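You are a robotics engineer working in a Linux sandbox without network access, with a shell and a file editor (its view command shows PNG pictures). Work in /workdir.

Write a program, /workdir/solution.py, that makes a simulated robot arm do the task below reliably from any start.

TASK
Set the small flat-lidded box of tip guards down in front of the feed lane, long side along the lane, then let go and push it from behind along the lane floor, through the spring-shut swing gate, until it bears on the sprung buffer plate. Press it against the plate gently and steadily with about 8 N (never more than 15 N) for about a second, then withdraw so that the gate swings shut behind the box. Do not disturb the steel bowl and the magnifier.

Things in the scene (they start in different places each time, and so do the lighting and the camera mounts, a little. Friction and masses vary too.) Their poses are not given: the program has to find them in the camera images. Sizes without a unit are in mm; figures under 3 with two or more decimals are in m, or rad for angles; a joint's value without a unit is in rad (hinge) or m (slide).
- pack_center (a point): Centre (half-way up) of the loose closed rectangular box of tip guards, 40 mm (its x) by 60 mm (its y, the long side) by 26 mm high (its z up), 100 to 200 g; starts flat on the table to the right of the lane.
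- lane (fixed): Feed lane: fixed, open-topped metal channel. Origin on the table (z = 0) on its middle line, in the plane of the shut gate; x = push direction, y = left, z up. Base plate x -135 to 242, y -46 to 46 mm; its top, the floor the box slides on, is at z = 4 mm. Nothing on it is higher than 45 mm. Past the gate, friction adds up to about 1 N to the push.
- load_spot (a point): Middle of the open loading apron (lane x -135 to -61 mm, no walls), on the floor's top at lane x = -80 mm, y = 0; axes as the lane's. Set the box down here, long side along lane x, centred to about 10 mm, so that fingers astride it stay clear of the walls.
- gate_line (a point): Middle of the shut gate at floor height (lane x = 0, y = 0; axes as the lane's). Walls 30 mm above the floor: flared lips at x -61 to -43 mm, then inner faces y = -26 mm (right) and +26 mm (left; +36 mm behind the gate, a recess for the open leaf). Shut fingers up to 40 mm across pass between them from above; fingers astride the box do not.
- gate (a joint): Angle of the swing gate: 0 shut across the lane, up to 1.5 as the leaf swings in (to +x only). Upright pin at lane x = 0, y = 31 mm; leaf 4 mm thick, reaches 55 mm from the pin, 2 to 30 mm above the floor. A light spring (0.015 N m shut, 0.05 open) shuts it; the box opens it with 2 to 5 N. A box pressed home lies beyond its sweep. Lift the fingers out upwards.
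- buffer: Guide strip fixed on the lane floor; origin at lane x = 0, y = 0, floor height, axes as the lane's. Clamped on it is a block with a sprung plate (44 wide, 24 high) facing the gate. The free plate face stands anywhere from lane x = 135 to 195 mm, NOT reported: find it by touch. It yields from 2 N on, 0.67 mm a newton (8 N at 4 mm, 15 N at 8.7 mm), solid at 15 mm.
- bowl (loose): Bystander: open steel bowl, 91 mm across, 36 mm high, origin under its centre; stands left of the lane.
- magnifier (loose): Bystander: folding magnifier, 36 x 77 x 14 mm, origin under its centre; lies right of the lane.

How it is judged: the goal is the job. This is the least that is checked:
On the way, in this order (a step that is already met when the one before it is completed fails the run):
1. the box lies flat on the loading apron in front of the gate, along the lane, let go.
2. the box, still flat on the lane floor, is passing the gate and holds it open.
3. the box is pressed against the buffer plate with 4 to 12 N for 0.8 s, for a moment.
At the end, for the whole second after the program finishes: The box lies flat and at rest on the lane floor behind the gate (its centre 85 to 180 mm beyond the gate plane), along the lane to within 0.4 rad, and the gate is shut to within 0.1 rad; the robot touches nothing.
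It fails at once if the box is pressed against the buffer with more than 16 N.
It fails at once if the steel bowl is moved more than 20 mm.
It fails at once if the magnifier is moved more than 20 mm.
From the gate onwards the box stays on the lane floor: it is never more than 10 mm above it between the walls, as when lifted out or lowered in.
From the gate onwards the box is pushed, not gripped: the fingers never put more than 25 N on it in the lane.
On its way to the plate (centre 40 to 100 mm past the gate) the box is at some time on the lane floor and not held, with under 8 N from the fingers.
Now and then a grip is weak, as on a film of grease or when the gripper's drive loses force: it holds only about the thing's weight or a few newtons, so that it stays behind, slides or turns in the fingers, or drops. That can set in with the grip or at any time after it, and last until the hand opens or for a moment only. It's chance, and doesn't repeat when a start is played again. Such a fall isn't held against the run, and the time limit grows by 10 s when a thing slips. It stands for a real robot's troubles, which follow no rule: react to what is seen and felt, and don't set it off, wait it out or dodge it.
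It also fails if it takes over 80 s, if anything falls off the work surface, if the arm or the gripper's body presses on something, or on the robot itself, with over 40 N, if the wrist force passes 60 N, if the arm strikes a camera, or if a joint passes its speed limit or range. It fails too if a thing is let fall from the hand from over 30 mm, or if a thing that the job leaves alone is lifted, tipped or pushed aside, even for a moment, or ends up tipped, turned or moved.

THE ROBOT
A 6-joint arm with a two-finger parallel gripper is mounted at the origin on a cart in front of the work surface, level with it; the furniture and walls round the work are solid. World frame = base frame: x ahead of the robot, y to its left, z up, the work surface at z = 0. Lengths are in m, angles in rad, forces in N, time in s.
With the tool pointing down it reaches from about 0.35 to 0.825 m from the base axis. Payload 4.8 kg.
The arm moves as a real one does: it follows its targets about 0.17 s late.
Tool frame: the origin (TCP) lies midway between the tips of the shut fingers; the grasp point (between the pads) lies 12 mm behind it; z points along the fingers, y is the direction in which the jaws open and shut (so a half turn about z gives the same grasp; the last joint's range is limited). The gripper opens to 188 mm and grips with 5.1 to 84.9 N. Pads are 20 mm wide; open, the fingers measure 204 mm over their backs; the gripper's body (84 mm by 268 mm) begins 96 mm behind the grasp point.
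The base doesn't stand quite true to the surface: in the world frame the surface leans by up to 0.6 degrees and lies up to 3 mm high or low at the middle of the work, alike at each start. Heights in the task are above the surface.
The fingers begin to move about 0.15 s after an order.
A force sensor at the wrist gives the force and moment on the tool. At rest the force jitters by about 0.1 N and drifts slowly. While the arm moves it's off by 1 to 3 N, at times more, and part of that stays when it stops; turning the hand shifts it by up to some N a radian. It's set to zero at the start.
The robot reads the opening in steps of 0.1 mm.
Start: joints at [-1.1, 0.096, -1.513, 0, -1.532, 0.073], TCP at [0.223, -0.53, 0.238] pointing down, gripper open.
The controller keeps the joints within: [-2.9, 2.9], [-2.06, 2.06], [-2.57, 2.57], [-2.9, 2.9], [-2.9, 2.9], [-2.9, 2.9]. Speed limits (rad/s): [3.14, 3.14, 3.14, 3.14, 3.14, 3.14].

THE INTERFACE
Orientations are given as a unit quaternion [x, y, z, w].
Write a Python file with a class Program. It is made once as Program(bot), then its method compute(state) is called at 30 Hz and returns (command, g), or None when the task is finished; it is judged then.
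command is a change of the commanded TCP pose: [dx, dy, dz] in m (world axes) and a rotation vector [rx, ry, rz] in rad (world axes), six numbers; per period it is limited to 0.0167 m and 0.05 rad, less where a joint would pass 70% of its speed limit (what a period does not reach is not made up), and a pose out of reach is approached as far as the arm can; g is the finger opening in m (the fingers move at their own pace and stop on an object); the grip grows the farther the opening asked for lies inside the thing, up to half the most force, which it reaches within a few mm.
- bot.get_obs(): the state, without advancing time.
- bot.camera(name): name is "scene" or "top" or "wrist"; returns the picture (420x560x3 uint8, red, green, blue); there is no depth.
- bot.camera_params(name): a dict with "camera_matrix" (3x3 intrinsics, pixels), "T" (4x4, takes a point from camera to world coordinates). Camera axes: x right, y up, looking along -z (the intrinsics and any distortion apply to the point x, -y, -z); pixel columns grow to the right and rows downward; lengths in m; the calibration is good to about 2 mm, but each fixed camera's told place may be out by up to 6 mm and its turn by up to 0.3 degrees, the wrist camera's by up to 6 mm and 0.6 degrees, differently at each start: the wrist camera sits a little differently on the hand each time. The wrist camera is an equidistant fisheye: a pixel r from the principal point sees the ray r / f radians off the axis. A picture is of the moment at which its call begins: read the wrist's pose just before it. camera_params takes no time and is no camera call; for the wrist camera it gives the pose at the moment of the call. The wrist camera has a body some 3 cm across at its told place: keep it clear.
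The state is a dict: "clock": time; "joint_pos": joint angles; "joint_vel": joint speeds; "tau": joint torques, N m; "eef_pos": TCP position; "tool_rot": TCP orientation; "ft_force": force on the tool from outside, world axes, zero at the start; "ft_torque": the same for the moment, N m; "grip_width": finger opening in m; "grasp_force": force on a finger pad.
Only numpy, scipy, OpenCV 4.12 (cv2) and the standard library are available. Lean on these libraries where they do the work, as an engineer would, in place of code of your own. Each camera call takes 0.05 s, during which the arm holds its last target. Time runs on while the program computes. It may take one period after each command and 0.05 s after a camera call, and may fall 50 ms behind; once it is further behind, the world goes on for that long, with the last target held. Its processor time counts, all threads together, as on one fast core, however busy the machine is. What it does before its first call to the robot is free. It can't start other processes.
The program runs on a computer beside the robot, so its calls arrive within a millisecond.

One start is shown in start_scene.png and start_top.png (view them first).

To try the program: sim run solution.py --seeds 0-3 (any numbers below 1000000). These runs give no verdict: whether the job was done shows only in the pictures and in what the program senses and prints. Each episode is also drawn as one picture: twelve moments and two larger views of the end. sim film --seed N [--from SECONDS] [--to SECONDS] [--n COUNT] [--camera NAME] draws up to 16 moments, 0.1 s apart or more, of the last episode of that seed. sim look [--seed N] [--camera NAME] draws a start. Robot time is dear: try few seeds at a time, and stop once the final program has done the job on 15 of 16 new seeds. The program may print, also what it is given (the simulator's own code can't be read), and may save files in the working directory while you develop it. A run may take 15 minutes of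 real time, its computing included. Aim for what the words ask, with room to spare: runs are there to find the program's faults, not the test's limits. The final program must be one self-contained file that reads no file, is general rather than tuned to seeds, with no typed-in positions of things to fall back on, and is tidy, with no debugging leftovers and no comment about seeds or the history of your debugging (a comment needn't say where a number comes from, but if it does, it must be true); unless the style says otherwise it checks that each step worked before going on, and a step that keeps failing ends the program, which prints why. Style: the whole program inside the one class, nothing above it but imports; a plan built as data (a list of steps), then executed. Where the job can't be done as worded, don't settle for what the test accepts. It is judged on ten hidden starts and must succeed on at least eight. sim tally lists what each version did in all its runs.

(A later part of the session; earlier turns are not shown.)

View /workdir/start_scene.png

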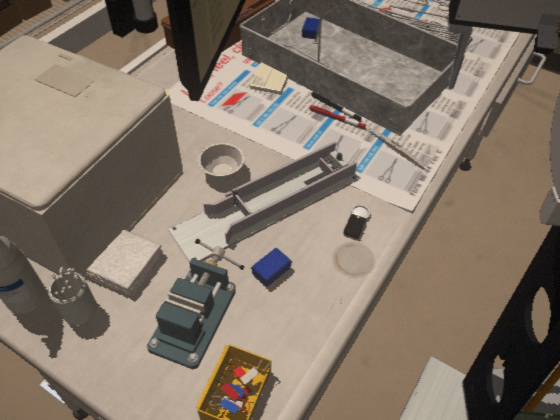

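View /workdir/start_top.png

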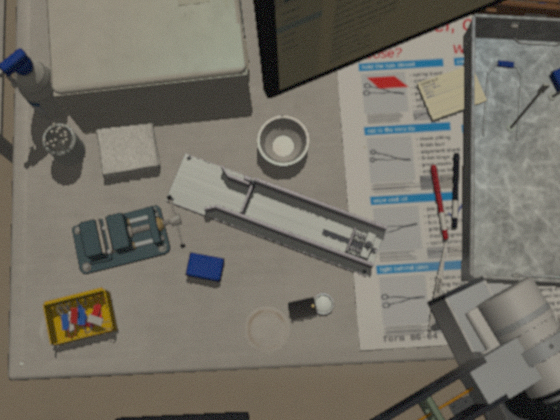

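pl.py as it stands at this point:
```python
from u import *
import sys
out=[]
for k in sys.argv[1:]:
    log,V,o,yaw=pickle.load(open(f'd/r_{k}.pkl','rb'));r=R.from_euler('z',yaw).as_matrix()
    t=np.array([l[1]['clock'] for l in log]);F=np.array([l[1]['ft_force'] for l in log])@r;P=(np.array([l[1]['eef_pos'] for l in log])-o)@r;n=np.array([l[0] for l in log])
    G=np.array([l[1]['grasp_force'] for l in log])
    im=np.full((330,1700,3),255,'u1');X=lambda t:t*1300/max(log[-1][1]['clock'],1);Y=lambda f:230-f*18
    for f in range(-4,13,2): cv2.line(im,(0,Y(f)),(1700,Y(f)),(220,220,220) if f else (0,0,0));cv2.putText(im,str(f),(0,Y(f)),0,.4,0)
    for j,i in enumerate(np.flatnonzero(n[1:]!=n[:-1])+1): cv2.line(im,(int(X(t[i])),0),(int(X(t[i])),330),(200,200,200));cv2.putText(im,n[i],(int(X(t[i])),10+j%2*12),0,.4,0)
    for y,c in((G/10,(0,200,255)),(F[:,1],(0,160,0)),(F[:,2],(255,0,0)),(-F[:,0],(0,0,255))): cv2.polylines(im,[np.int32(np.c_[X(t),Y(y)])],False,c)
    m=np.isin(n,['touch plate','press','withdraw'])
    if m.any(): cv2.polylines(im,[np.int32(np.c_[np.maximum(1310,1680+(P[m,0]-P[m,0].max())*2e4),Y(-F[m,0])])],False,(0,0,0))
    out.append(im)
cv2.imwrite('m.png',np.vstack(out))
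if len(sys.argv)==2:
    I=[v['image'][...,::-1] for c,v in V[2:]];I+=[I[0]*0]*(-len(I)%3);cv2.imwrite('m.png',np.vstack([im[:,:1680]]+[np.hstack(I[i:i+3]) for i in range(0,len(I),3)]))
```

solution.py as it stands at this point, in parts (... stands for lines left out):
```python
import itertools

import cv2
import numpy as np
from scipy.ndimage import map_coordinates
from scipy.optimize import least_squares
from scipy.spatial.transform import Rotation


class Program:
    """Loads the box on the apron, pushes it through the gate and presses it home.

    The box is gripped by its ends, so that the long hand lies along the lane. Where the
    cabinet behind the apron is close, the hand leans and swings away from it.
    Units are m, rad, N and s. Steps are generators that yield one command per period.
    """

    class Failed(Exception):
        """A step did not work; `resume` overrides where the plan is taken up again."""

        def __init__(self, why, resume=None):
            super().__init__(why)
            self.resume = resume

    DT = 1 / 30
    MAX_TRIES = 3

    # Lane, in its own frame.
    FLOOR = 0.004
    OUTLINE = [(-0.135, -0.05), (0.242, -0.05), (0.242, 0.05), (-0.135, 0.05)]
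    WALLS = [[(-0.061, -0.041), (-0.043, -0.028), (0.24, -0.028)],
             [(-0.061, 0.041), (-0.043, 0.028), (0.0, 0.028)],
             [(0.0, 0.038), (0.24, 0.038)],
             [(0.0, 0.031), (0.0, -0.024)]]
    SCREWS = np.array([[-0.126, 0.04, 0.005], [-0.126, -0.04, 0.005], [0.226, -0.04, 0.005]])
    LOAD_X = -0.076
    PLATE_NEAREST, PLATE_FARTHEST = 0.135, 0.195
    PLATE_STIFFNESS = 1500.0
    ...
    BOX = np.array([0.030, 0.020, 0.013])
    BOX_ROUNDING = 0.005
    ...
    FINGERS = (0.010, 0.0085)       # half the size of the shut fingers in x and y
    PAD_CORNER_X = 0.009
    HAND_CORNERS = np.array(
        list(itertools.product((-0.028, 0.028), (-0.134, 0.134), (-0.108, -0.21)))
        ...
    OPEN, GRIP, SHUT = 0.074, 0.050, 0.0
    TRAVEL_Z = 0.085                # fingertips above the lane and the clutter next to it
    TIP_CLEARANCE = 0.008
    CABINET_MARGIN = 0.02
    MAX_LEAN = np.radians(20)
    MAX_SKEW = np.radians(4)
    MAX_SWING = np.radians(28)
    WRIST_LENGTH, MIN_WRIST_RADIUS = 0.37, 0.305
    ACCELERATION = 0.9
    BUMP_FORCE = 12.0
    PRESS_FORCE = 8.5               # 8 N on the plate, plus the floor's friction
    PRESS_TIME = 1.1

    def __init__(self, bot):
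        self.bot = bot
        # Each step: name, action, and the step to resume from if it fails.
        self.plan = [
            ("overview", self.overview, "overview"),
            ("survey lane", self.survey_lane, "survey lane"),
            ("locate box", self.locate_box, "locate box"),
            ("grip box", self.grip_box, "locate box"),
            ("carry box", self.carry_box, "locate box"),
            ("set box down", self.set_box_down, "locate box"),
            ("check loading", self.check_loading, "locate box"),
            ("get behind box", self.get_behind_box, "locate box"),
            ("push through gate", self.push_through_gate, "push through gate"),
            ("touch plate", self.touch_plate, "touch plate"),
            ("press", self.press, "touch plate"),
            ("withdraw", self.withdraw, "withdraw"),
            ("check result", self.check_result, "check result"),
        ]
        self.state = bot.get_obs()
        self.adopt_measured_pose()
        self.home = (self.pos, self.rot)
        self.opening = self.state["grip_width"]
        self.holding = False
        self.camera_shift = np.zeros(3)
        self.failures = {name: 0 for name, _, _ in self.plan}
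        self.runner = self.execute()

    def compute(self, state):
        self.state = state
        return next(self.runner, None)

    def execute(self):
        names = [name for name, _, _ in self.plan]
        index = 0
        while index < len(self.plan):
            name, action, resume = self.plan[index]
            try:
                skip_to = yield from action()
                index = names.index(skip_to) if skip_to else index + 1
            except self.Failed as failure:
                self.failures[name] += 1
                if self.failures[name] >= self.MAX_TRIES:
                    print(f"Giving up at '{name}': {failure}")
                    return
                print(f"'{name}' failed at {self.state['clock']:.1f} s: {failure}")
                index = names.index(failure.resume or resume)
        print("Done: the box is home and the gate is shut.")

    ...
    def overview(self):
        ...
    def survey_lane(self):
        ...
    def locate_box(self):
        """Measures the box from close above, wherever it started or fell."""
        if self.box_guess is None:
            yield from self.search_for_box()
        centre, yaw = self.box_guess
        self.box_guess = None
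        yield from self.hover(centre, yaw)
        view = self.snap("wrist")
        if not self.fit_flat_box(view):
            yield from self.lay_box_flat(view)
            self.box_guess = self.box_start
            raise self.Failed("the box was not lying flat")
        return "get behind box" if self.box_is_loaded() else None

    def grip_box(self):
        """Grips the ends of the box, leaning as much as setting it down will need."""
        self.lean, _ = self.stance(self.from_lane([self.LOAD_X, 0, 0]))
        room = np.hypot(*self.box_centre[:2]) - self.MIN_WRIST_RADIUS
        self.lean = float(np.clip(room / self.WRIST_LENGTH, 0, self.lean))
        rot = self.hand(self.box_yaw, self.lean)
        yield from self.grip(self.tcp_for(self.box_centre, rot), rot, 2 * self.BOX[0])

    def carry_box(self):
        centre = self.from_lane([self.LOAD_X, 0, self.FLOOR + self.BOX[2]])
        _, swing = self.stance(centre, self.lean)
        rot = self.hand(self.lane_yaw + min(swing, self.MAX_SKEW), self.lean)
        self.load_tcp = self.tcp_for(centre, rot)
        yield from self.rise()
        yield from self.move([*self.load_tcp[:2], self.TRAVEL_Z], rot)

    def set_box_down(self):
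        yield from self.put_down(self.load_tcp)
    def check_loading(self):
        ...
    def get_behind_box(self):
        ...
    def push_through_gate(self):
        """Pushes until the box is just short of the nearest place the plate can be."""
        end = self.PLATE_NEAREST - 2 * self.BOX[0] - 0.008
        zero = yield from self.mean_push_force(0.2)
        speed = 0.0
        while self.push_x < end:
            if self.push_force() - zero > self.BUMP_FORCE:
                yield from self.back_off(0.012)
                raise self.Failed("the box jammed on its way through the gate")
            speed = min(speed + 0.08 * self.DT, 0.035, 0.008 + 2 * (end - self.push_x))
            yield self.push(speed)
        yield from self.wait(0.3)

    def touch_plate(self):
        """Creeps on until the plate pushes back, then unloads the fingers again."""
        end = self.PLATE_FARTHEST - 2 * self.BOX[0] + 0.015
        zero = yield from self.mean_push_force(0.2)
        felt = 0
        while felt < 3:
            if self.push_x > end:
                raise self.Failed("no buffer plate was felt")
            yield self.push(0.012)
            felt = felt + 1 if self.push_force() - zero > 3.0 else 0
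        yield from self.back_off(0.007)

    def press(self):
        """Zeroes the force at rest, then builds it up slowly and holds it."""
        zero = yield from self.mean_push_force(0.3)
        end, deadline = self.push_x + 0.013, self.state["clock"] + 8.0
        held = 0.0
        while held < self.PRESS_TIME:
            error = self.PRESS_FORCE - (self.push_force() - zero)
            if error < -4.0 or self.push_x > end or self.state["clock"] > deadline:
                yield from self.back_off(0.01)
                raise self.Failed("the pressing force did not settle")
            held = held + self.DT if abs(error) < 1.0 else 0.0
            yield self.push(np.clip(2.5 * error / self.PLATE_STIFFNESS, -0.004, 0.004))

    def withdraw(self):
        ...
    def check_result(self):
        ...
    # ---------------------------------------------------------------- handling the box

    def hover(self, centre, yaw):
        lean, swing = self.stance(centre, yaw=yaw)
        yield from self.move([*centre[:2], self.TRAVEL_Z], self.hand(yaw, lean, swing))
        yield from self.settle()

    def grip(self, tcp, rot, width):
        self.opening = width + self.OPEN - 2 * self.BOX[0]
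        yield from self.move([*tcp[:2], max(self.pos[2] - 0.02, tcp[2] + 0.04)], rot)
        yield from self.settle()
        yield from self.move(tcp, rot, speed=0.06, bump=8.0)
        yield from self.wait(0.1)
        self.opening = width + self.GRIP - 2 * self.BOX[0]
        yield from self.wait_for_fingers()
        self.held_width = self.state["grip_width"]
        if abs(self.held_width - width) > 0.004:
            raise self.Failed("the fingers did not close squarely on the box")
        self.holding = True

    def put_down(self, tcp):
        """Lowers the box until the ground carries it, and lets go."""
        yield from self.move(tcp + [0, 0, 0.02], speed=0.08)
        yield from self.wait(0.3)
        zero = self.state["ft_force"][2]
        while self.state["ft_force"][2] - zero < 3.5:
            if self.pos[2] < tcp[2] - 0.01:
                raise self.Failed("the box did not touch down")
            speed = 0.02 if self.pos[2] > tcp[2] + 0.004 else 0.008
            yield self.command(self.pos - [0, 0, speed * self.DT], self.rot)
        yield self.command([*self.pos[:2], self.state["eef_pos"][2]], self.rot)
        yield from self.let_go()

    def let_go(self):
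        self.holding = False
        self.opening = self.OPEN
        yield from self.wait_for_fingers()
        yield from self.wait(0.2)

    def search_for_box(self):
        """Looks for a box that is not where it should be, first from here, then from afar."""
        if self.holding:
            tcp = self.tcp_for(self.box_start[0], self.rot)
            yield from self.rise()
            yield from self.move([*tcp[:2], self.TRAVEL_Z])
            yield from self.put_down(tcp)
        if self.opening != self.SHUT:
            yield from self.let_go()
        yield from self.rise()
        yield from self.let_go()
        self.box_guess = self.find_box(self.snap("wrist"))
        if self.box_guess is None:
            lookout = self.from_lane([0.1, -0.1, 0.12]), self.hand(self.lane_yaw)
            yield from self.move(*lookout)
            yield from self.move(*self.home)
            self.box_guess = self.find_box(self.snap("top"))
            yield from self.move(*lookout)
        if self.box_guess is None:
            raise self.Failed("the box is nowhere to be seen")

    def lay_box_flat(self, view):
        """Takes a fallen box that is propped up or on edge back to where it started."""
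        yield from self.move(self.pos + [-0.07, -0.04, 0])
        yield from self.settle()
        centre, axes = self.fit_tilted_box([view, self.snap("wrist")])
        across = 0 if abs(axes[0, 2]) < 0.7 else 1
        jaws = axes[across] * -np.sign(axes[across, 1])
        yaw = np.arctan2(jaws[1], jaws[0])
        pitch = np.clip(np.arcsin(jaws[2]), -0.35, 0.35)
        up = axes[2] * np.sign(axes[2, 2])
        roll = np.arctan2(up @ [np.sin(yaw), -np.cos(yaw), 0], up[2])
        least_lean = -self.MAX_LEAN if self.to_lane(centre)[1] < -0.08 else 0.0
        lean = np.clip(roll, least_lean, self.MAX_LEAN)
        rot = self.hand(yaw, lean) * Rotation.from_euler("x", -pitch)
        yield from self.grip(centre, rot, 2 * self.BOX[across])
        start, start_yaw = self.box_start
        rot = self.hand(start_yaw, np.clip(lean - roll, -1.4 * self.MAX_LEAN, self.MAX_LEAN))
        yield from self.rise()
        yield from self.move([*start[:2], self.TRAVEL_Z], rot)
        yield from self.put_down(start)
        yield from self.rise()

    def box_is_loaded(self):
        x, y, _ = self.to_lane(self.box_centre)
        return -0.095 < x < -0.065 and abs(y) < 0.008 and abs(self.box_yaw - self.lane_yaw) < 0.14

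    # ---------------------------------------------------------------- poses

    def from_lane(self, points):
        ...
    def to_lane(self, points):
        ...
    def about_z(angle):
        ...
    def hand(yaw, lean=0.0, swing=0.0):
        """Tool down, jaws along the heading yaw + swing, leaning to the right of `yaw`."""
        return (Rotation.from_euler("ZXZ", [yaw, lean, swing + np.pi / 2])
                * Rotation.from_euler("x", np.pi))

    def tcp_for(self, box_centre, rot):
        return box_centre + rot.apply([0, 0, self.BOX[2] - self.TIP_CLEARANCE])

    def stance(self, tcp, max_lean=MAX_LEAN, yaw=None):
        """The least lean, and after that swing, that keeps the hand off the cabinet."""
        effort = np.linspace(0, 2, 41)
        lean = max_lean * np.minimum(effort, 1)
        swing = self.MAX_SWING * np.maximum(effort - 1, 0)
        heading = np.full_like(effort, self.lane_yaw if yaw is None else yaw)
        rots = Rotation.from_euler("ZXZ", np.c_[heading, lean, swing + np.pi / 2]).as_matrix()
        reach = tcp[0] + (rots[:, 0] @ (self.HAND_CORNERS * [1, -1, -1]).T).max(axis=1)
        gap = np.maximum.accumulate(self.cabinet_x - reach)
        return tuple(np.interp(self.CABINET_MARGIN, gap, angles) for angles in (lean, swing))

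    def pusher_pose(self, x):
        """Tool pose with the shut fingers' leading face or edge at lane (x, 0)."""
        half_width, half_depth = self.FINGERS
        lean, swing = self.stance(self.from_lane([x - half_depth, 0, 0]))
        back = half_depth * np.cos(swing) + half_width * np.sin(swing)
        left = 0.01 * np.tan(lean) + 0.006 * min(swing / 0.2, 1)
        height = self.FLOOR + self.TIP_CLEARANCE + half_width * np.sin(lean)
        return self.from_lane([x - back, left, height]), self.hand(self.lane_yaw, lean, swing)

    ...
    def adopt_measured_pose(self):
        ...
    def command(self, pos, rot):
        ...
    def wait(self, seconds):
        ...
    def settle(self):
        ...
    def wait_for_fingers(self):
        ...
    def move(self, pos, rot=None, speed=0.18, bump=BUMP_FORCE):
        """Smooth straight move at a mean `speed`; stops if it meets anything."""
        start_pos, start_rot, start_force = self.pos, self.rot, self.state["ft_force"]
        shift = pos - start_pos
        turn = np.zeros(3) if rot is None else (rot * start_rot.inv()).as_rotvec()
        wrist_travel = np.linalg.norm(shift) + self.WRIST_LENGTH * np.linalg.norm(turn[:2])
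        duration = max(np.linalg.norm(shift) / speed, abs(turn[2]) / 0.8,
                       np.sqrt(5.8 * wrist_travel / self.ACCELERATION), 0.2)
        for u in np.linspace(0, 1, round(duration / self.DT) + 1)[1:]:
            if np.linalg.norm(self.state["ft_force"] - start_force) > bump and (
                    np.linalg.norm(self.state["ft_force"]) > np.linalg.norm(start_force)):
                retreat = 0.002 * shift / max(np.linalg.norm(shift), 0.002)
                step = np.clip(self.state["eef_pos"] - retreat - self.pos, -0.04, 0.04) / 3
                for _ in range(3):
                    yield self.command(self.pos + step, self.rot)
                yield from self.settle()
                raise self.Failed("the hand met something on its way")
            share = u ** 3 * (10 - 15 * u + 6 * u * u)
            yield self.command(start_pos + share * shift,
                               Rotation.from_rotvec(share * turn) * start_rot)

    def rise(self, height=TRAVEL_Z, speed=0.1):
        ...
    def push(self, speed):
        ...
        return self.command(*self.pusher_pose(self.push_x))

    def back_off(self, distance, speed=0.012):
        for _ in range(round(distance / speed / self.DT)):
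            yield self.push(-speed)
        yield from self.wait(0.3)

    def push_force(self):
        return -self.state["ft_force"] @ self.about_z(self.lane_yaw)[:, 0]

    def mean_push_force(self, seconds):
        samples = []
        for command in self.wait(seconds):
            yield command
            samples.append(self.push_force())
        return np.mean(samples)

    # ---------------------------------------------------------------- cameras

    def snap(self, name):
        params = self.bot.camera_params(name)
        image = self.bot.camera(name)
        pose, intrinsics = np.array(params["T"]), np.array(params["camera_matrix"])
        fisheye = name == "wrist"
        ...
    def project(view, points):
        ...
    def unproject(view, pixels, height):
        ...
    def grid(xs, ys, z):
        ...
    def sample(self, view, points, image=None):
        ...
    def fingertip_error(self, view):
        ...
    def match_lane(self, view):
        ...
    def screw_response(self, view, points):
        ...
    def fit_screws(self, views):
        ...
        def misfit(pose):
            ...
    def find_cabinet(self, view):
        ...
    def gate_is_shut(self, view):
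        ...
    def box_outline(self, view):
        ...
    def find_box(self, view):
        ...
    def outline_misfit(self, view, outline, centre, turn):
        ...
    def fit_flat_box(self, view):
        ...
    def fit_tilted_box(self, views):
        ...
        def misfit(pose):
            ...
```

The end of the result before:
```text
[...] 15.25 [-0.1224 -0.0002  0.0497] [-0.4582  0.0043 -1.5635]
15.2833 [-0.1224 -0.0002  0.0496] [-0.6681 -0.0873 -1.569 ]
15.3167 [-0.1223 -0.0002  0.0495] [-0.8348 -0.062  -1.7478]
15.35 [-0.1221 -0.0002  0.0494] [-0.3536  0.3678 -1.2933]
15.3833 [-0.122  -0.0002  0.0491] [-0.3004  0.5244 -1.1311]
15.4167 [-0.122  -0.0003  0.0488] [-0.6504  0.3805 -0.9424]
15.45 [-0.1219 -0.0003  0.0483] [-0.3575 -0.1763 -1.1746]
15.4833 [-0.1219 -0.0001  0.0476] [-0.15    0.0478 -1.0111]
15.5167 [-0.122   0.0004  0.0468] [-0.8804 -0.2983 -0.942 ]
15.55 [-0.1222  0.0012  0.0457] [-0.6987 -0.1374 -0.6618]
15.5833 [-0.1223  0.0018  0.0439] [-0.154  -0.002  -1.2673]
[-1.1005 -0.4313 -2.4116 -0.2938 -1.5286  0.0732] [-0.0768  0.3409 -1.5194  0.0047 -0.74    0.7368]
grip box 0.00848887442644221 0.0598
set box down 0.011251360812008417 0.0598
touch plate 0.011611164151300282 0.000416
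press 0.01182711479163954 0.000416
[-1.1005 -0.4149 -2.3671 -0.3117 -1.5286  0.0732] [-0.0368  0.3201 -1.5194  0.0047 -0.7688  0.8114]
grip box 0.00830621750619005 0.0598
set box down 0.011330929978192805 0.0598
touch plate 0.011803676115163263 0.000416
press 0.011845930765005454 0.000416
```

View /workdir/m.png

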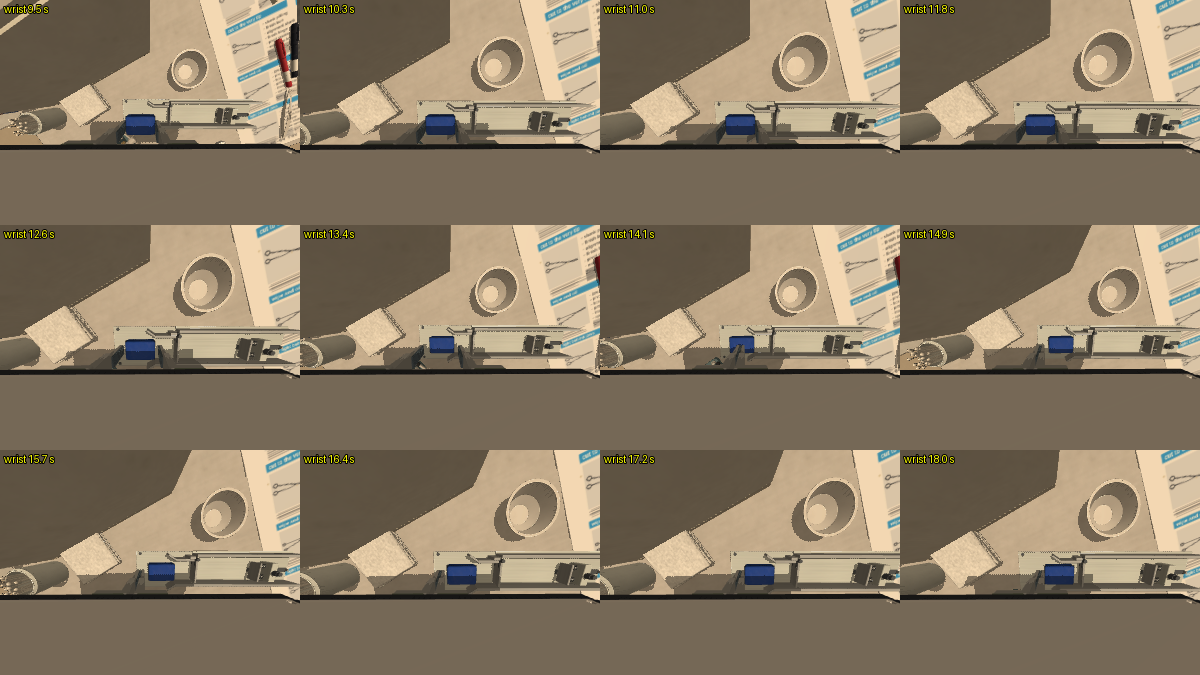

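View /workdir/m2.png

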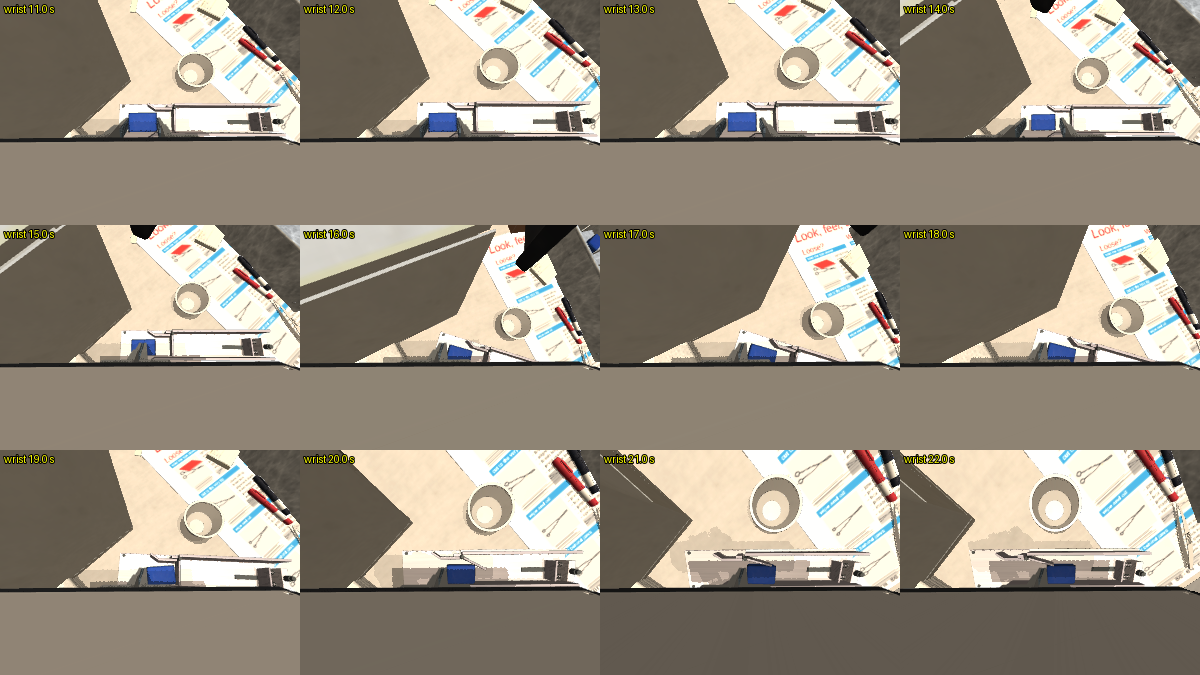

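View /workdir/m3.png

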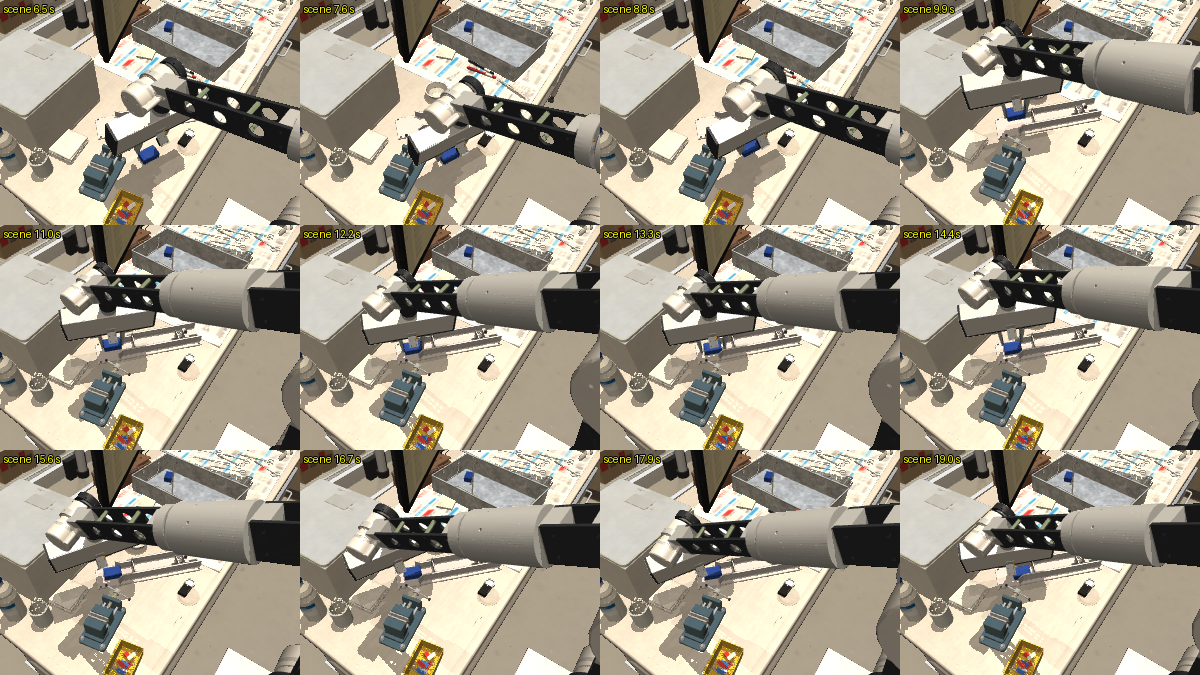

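```bash
cd /workdir; python3 - <<'E'
s=open('solution.py').read()
def rep(a,b):
    global s
    assert s.count(a)==1,a
    s=s.replace(a,b)
rep("import itertools\n","import itertools\nfrom collections import deque\n")
rep('''        self.holding = False
        self.camera_shift''','''        self.recent_forces = deque(maxlen=3)
        self.holding = False
        self.camera_shift''')
rep('''        self.state = state
''','''        self.state = state
        self.recent_forces.append(state["ft_force"])
        self.force = np.median(self.recent_forces, axis=0)
''')
a=s.index('        yield from self.move(tcp + [0, 0, 0.02]');b=s.index('        yield self.command([*self.pos[:2], self.state["eef_pos"][2]]')
s=s[:a]+'''        yield from self.move(tcp + [0, 0, 0.028], speed=0.08)
        yield from self.wait(0.3)
        zero = (yield from self.mean_force(0.15))[2]
        # In a weak grip the box may slide up unfelt, so the descent has a lower end too.
        while self.force[2] - zero < 3.5 and self.pos[2] > tcp[2] - 0.004:
            speed = 0.02 if self.pos[2] > tcp[2] + 0.003 else 0.008
            yield self.command(self.pos - [0, 0, speed * self.DT], self.rot)
'''+s[b:]
rep('self.pos, self.rot, self.state["ft_force"]','self.pos, self.rot, self.force')
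rep('''            if np.linalg.norm(self.state["ft_force"] - start_force) > bump and (
                    np.linalg.norm(self.state["ft_force"]) > np.linalg.norm(start_force)):''','''            growing = np.linalg.norm(self.force) > np.linalg.norm(start_force)
            if growing and np.linalg.norm(self.force - start_force) > bump:''')
a=s.index('    def push_force(self)');b=s.index('    # ---------------------------------------------------------------- cameras')
s=s[:a]+'''    def push_force(self, zero):
        return (zero - self.force) @ self.about_z(self.lane_yaw)[:, 0]

    def mean_force(self, seconds):
        samples = []
        for command in self.wait(seconds):
            yield command
            samples.append(self.force)
        return np.mean(samples, axis=0)

'''+s[b:]
s=s.replace("mean_push_force","mean_force").replace("(self.push_force() - zero)","self.push_force(zero)").replace("self.push_force() - zero","self.push_force(zero)")
rep('''        felt = 0
        while felt < 3:''','''        while self.push_force(zero) < 3.0:''')
rep('''            felt = felt + 1 if self.push_force(zero) > 3.0 else 0
''','')
rep('''        rot = self.hand(self.box_yaw, self.lean)
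''','''        _, swing = self.stance(self.box_centre, self.lean, self.box_yaw)
        rot = self.hand(self.box_yaw + swing, self.lean)
''')
rep("min(swing, self.MAX_SKEW)","np.clip(swing, -self.MAX_SKEW, self.MAX_SKEW)")
rep('''        swing = self.MAX_SWING * np.maximum(effort - 1, 0)
        heading = np.full_like(effort, self.lane_yaw if yaw is None else yaw)
''','''        heading = np.full_like(effort, self.lane_yaw if yaw is None else yaw)
        full_swing = np.clip(-np.pi / 2 - heading, -self.MAX_SWING, self.MAX_SWING)
        swing = full_swing * np.maximum(effort - 1, 0)
''')
rep("half_width * np.sin(swing)","half_width * abs(np.sin(swing))")
rep("min(swing / 0.2, 1)","np.clip(swing / 0.2, -1, 1)")
open('solution.py','w').write(s)
E
cat > drop.py <<'E'

_Q=Program
class Program(_Q):
    WHEN={2644240:('z',.012),2657696:('y',-.05),2408636:('y',-.03),2486457:('y',-.085),2655012:('y',-.012),2397154:('y',-.06),2534845:('y',-.04)}
    n=0
    def fit_tilted_box(s,v):
        c,a=super().fit_tilted_box(v);print('tilted',s.to_lane(c)*1e3,(a@s.about_z(s.lane_yaw)*100).ravel(),'flatfit',s.box_misfit);return c,a
    def compute(s,st):
        r=super().compute(st)
        k,v=s.WHEN[s.key]
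        if s.n or (s.cur=='carry box' and s.to_lane(st['eef_pos'])['xyz'.index(k)]>v-(.03 if k=='y' else .01)):
            s.n+=1
            if s.n<8 and r: return r[0],.064
        return r
E
cat solution.py dbg.py drop.py > devd.py; sim run devd.py --seeds 0,3,5
```

```text
seed 0: ran (41.93 s, 0.25 s of it while the program computed)
  peaks (forces smoothed over 0.04 s; joint_speed as a share of its limit): {'wrist_N': 8.58, 'joint_speed': 0.59}
  printed:
    2644240 overview [ 563.1 -260.4] -126.6 [ 5.2 -1.6] 0.713
    2644240 survey lane [ 561.3 -257.4] -125.6 [ 5.2 -1.6] 0.711
    locate box 5.8 [  15.2 -145.5] 54.1 fit 0.67 lean 0
    'carry box' failed at 8.9 s: the box slipped out of the fingers
    locate box 11.7 [   9.8 -151.1] 50.6 fit 0.68 lean 10
    check loading 20.6 [-77.    1.4] 0.1 fit 0.7 lean 10
    Done: the box is home and the gate is shut.
seed 3: ran (33.33 s, 0.25 s of it while the program computed)
  peaks (forces smoothed over 0.04 s; joint_speed as a share of its limit): {'wrist_N': 18.45, 'joint_speed': 0.56}
  printed:
    2657696 overview [ 508.8 -272. ] -121.4 [ 1.6 -1.2] 0.709
    2657696 survey lane [ 510.2 -264.2] -120.6 [ 1.6 -1.2] 0.71
    locate box 5.0 [ -25.1 -140.1] 6.2 fit 0.72 lean 0
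    'carry box' failed at 7.8 s: the box slipped out of the fingers
    locate box 10.2 [ -26.6 -139.8] 6.0 fit 0.91 lean 0
    'set box down' failed at 14.3 s: the box slipped out of the fingers
    locate box 17.2 [-81.3  21.8] -40.7 fit 0.96 lean 0
    'grip box' failed at 20.0 s: the fingers did not close squarely on the box
    locate box 23.4 [-84.1  23. ] -39.2 fit 0.92 lean 0
    'grip box' failed at 26.0 s: the hand met something on its way
    locate box 29.2 [-89.3  24.9] -36.5 fit 0.94 lean 0
    Giving up at 'grip box': the fingers did not close squarely on the box
seed 5: ran (41.03 s, 0.24 s of it while the program computed)
  peaks (forces smoothed over 0.04 s; joint_speed as a share of its limit): {'wrist_N': 8.5, 'joint_speed': 0.43}
  printed:
    2408636 overview [ 505.4 -249. ] -115.6 [-2.6 -0.8] 0.704
    2408636 survey lane [ 507. -250.] -115.0 [-2.6 -0.8] 0.705
    locate box 5.0 [ -29.2 -128. ] 10.7 fit 0.32 lean 0
    'set box down' failed at 9.2 s: the box slipped out of the fingers
    locate box 12.1 [-70.1  18.4] -39.6 fit 0.35 lean 0
    check loading 20.3 [-75.7  -0.1] -0.8 fit 0.32 lean 0
    Done: the box is home and the gate is shut.
seed 0 drawn, picture: /workdir/pics/film_30_0.png
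seed 3 drawn, picture: /workdir/pics/film_30_3.png
seed 5 drawn, picture: /workdir/pics/film_30_5.png
3 run
```

```bash
cd /workdir; python3 pl.py 2657696; cp $(sim film --seed 3 --from 13.4 --to 14.9 --n 12 --camera scene| grep -o '/work.*png') m2.png
```

View /workdir/m.png

View /workdir/m2.png

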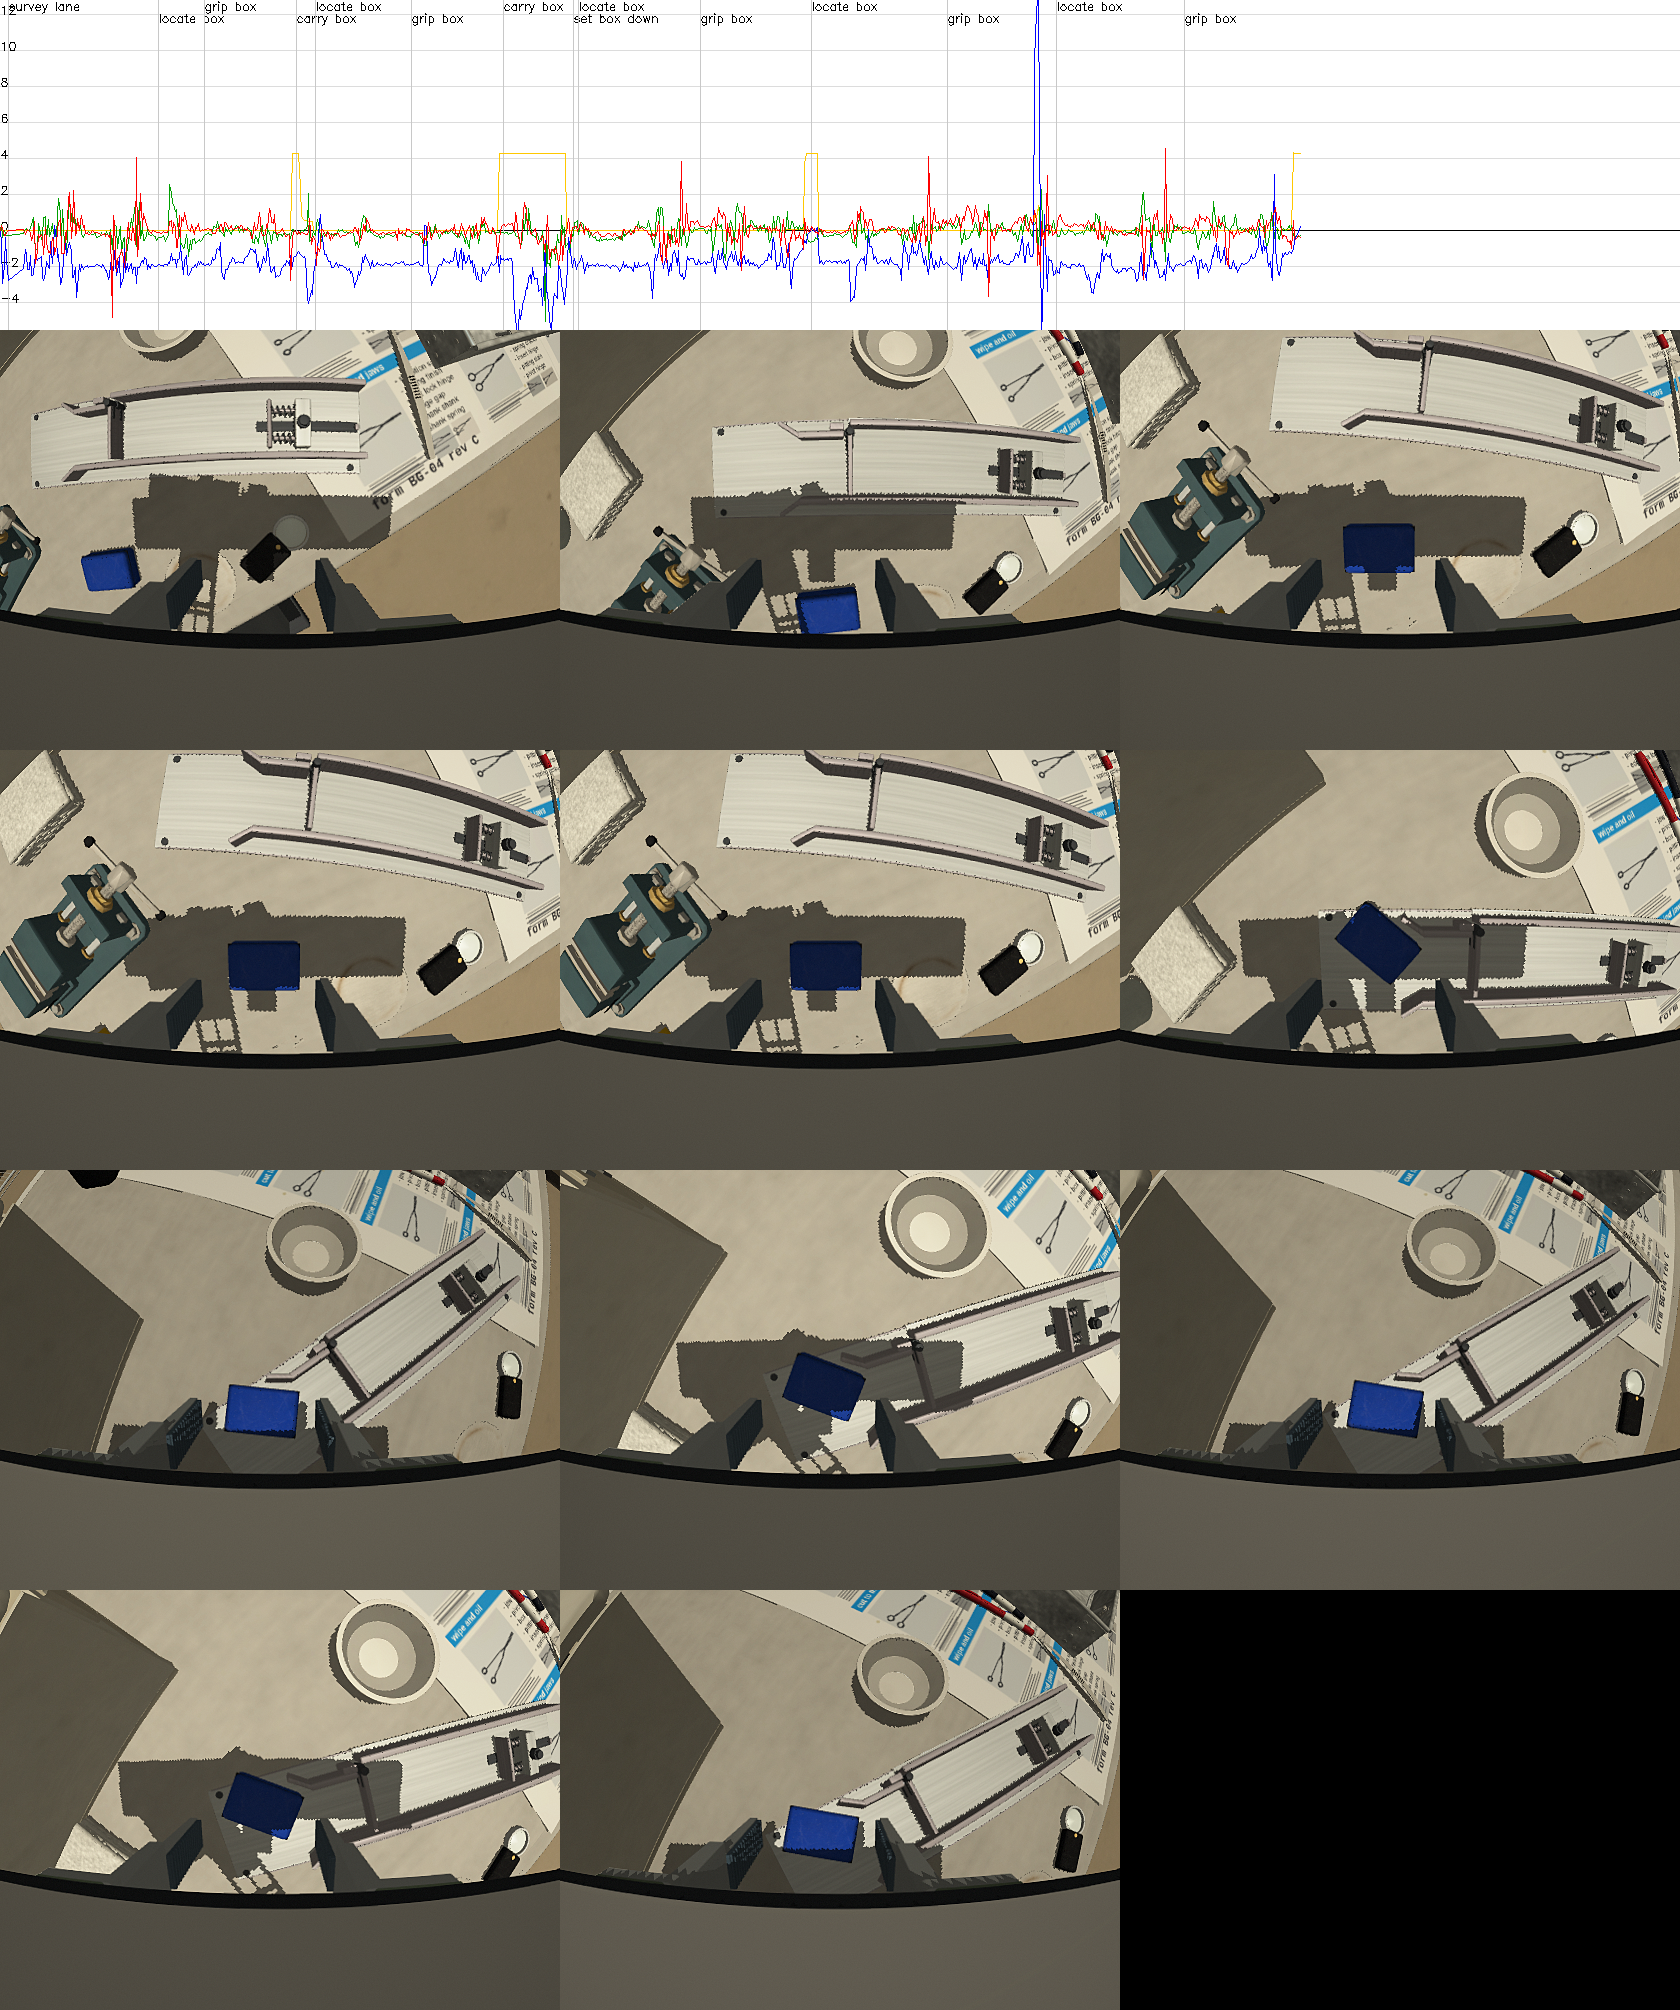

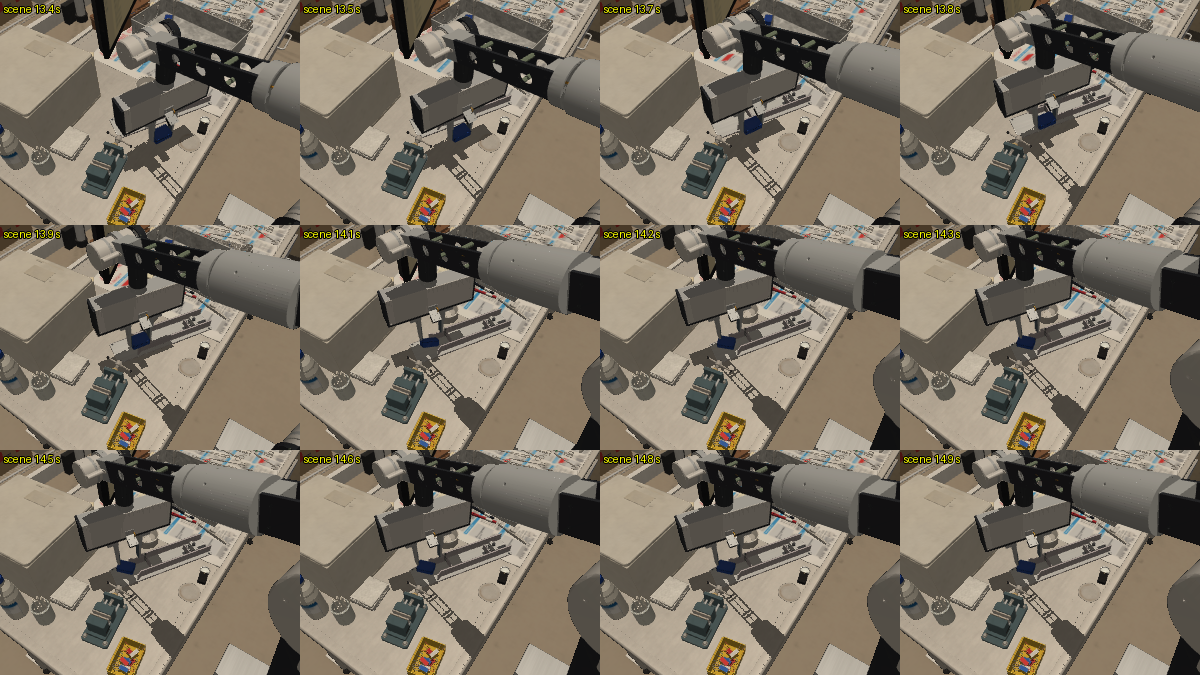

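```bash
cd /workdir; python3 - <<'E'
s=open('solution.py').read()
def rep(a,b):
    global s
    assert s.count(a)==1,a
    s=s.replace(a,b)
def between(a,b,new):
    global s
    i=s.index(a);j=s.index(b,i);s=s[:i]+new+s[j:]
rep("from scipy.spatial.transform","from scipy.spatial.distance import cdist\nfrom scipy.spatial.transform")
rep("MAX_TRIES = 3","MAX_TRIES = 4")
rep('''        """A step did not work; `resume` overrides where the plan is taken up again."""

        def __init__(self, why, resume=None):
            super().__init__(why)
            self.resume = resume
''','''        """A step did not work."""
''')
rep("failure.resume or resume","resume")
rep("    BUMP_FORCE = 12.0\n","    BUMP_FORCE = 12.0\n    FIRM_GRIP = 15.0\n")
between('''        if not self.fit_flat_box(view):''','''    def carry_box''','''        if self.fit_flat_box(view):
            if self.box_is_loaded():
                return "get behind box"
            if self.plan_end_grip():
                return None
            centre, axes = self.box_centre, self.about_z(self.box_yaw).T
        else:
            yield from self.move(self.pos + [-0.07, -0.04, 0])
            yield from self.settle()
            centre, axes = self.fit_tilted_box([view, self.snap("wrist")])
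        yield from self.fetch_box_back(centre, axes)
        raise self.Failed("the box lay awkwardly, so it was put back on the open table")

    def grip_box(self):
        rot = self.hand(self.box_yaw, self.lean)
        yield from self.grip(self.tcp_for(self.box_centre, rot), rot, 2 * self.BOX[0])

''')
rep('''        yield from self.rise()
        yield from self.move([*self.load_tcp[:2], self.TRAVEL_Z], rot)
''','''        yield from self.rise()
        if self.state["grasp_force"] < self.FIRM_GRIP:
            raise self.Failed("the grip went weak")
        yield from self.move([*self.load_tcp[:2], self.TRAVEL_Z], rot, speed=0.13)
''')
rep('''    def grip(self, tcp''','''    def plan_end_grip(self):
        """Chooses the lean that setting down will need; False if there is no room to grip so."""
        needed, _ = self.stance(self.from_lane([self.LOAD_X, 0, 0]))
        self.lean = min(needed, self.lean_within_reach(self.box_centre))
        _, swing = self.stance(self.box_centre, self.lean, self.box_yaw)
        gap = self.gap_to_walls(self.box_centre, self.box_yaw, self.BOX[0])
        return abs(swing) < self.MAX_SKEW and gap > 0.001

    def gap_to_walls(self, centre, yaw, half_size):
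        """Room between the lane's walls and the open fingers astride the box."""
        along = np.outer((-1, 1), half_size + np.linspace(0.002, 0.016, 5)).ravel()
        fingers = self.grid(along, np.linspace(-1, 1, 5) * self.FINGERS[0], 0).reshape(-1, 3)
        fingers = self.to_lane(fingers @ self.about_z(yaw).T + centre)
        walls = np.vstack([np.linspace(a, b, 80)
                           for wall in self.WALLS for a, b in zip(wall, wall[1:])])
        return cdist(fingers[:, :2], walls).min() - 0.002

    def grip(self, tcp''')
rep('''    def grip(self, tcp, rot, width):''','''    def grip(self, tcp, rot, width, tolerance=0.004):''')
rep('''width) > 0.004:
            raise self.Failed("the fingers did not close squarely on the box")
''','''width) > tolerance:
            raise self.Failed("the fingers did not close squarely on the box")
        if self.state["grasp_force"] < self.FIRM_GRIP:
            raise self.Failed("the grip is weak")
''')
between('''    def lay_box_flat''','''    def box_is_loaded''','''    def fetch_box_back(self, centre, axes):
        """Takes a fallen box by the roomiest grip and lays it flat where it started."""
        far_lean = -self.MAX_LEAN if self.to_lane(centre)[1] < -0.08 else 0.0
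        up = axes[2] * np.copysign(1, axes[2, 2])
        grips = []
        for across, offset in itertools.product((0, 1), np.linspace(-0.6, 0.6, 7)):
            jaws = axes[across] * np.copysign(1, -axes[across, 1])
            yaw, pitch = np.arctan2(jaws[1], jaws[0]), np.arcsin(np.clip(jaws[2], -1, 1))
            tcp = centre + offset * self.BOX[1 - across] * axes[1 - across] - [0, 0, 0.004]
            roll = np.arctan2(up @ [np.sin(yaw), -np.cos(yaw), 0], up[2])
            lean, swing = self.stance(tcp, yaw=yaw)
            lean = np.clip(roll, lean if lean > 0 else far_lean, self.lean_within_reach(tcp))
            gap = self.gap_to_walls(tcp, yaw + swing, self.BOX[across])
            cost = 200 * max(0.004 - gap, 0) + abs(swing) + abs(pitch) + 0.3 * abs(offset)
            rot = self.hand(yaw, lean, swing) * Rotation.from_euler("x", -np.clip(pitch, -0.3, 0.3))
            if tcp[2] > 0.005:
                grips.append((cost, across, tcp, rot, lean - roll))
        if not grips:
            raise self.Failed("there is no way to grip the fallen box")
        _, across, tcp, rot, level = min(grips, key=lambda grip: grip[0])
        yield from self.grip(tcp, rot, 2 * self.BOX[across], tolerance=0.011)

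        start, start_yaw = self.box_start
        yaw = (start_yaw + across * np.pi / 2) % np.pi - np.pi
        lean = np.clip(level, -1.25 * self.MAX_LEAN, self.lean_within_reach(start))
        yield from self.rise()
        yield from self.move([*start[:2], self.TRAVEL_Z], speed=0.13)
        yield from self.move(self.pos, self.hand(yaw, lean))
        yield from self.put_down(self.tcp_for(start, self.rot))
        yield from self.rise()
        self.box_guess = self.box_start

''')
rep('''    def stance(self''','''    def lean_within_reach(self, tcp):
        room = np.hypot(*tcp[:2]) - self.MIN_WRIST_RADIUS
        return float(np.clip(room / self.WRIST_LENGTH, 0, self.MAX_LEAN))

    def stance(self''')
open('solution.py','w').write(s)
E
sed -i "s/WHEN={.*/WHEN={2657696:('y',-.05),2486457:('y',-.075),2655012:('y',-.06),2397154:('y',-.04),2534845:('y',-.03),2384582:('y',-.09)}/" drop.py
cat solution.py dbg.py drop.py > devd.py; sim run devd.py --seeds 3,6,7,10 | grep -v -e overview -e survey
```

```text
seed 3: ran (58.32 s, 0.23 s of it while the program computed)
  peaks (forces smoothed over 0.04 s; joint_speed as a share of its limit): {'wrist_N': 9.27, 'joint_speed': 0.36}
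  printed:
    locate box 5.0 [ -24.8 -139.9] 6.6 fit 0.78 lean 0
    'carry box' failed at 7.8 s: the box slipped out of the fingers
    locate box 10.1 [ -26.  -141.3] 6.9 fit 0.86 lean 0
    'set box down' failed at 14.3 s: the box slipped out of the fingers
    tilted [-75.9  24.8  26. ] [ 94.1 -33.7   1.5  -1.3   0.9 100.  -33.7 -94.1   0.4] flatfit 3.028072390212866
    'locate box' failed at 27.3 s: the box lay awkwardly, so it was put back on the open table
    locate box 28.8 [ -21.1 -124. ] 5.8 fit 0.78 lean 0
    check loading 37.3 [-78.4   0.5] -0.3 fit 0.55 lean 0
    Done: the box is home and the gate is shut.
seed 6: ran (40.43 s, 0.22 s of it while the program computed)
  peaks (forces smoothed over 0.04 s; joint_speed as a share of its limit): {'wrist_N': 8.45, 'joint_speed': 0.29}
  printed:
    locate box 5.3 [  47.4 -132.7] 17.4 fit 0.88 lean 0
    'carry box' failed at 9.4 s: the box slipped out of the fingers
    locate box 12.2 [-24.8 -86.2] -11.1 fit 0.74 lean 0
    check loading 20.4 [-77.8   0.4] 0.2 fit 0.75 lean 0
    Done: the box is home and the gate is shut.
seed 7: ran (58.62 s, 0.2 s of it while the program computed)
  peaks (forces smoothed over 0.04 s; joint_speed as a share of its limit): {'wrist_N': 40.85, 'joint_speed': 0.49}
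  printed:
    locate box 5.8 [ -10.2 -119.7] 49.0 fit 0.63 lean 3
    'carry box' failed at 10.0 s: the box slipped out of the fingers
    locate box 12.7 [-97.  -55.4] -3.1 fit 0.88 lean 3
    'carry box' failed at 16.1 s: the hand met something on its way
    'locate box' failed at 17.0 s: the hand met something on its way
    'locate box' failed at 17.9 s: the hand met something on its way
    'locate box' failed at 18.9 s: the hand met something on its way
    locate box 25.5 [ -10.6 -100.6] -9.6 fit 0.54 lean 3
    check loading 34.0 [-76.6   0.8] -0.0 fit 0.52 lean 3
    Done: the box is home and the gate is shut.
seed 10: ran (36.22 s, 0.23 s of it while the program computed)
  peaks (forces smoothed over 0.04 s; joint_speed as a share of its limit): {'wrist_N': 53.22, 'joint_speed': 0.58}
  printed:
    locate box 5.7 [   6.8 -151.5] 51.0 fit 0.32 lean 17
    'set box down' failed at 10.6 s: the box slipped out of the fingers
    tilted [-93.   27.9  20.4] [100.    1.5   0.2   0.2  -4.9 -99.9  -1.5  99.9  -4.9] flatfit 4.102147539174507
    'locate box' failed at 16.9 s: the hand met something on its way
    tilted [-92.8  27.8  20.9] [100.    1.5   0.7   0.8  -5.8 -99.8  -1.5  99.8  -5.8] flatfit 4.0170614024900795
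    'locate box' failed at 22.9 s: the hand met something on its way
    tilted [-92.8  27.8  21.2] [100.    1.4   1.7  -1.7   5.5  99.8   1.3 -99.8   5.5] flatfit 4.02596321945786
    'locate box' failed at 28.9 s: the hand met something on its way
    tilted [-91.9  27.7  20.9] [100.    0.2   1.5   1.5  -5.1 -99.9  -0.1  99.9  -5.1] flatfit 4.124638240015252
    Giving up at 'locate box': the hand met something on its way
seed 3 drawn, picture: /workdir/pics/film_34_3.png
seed 6 drawn, picture: /workdir/pics/film_34_6.png
seed 7 drawn, picture: /workdir/pics/film_34_7.png
seed 10 drawn, picture: /workdir/pics/film_34_10.png
4 run
```

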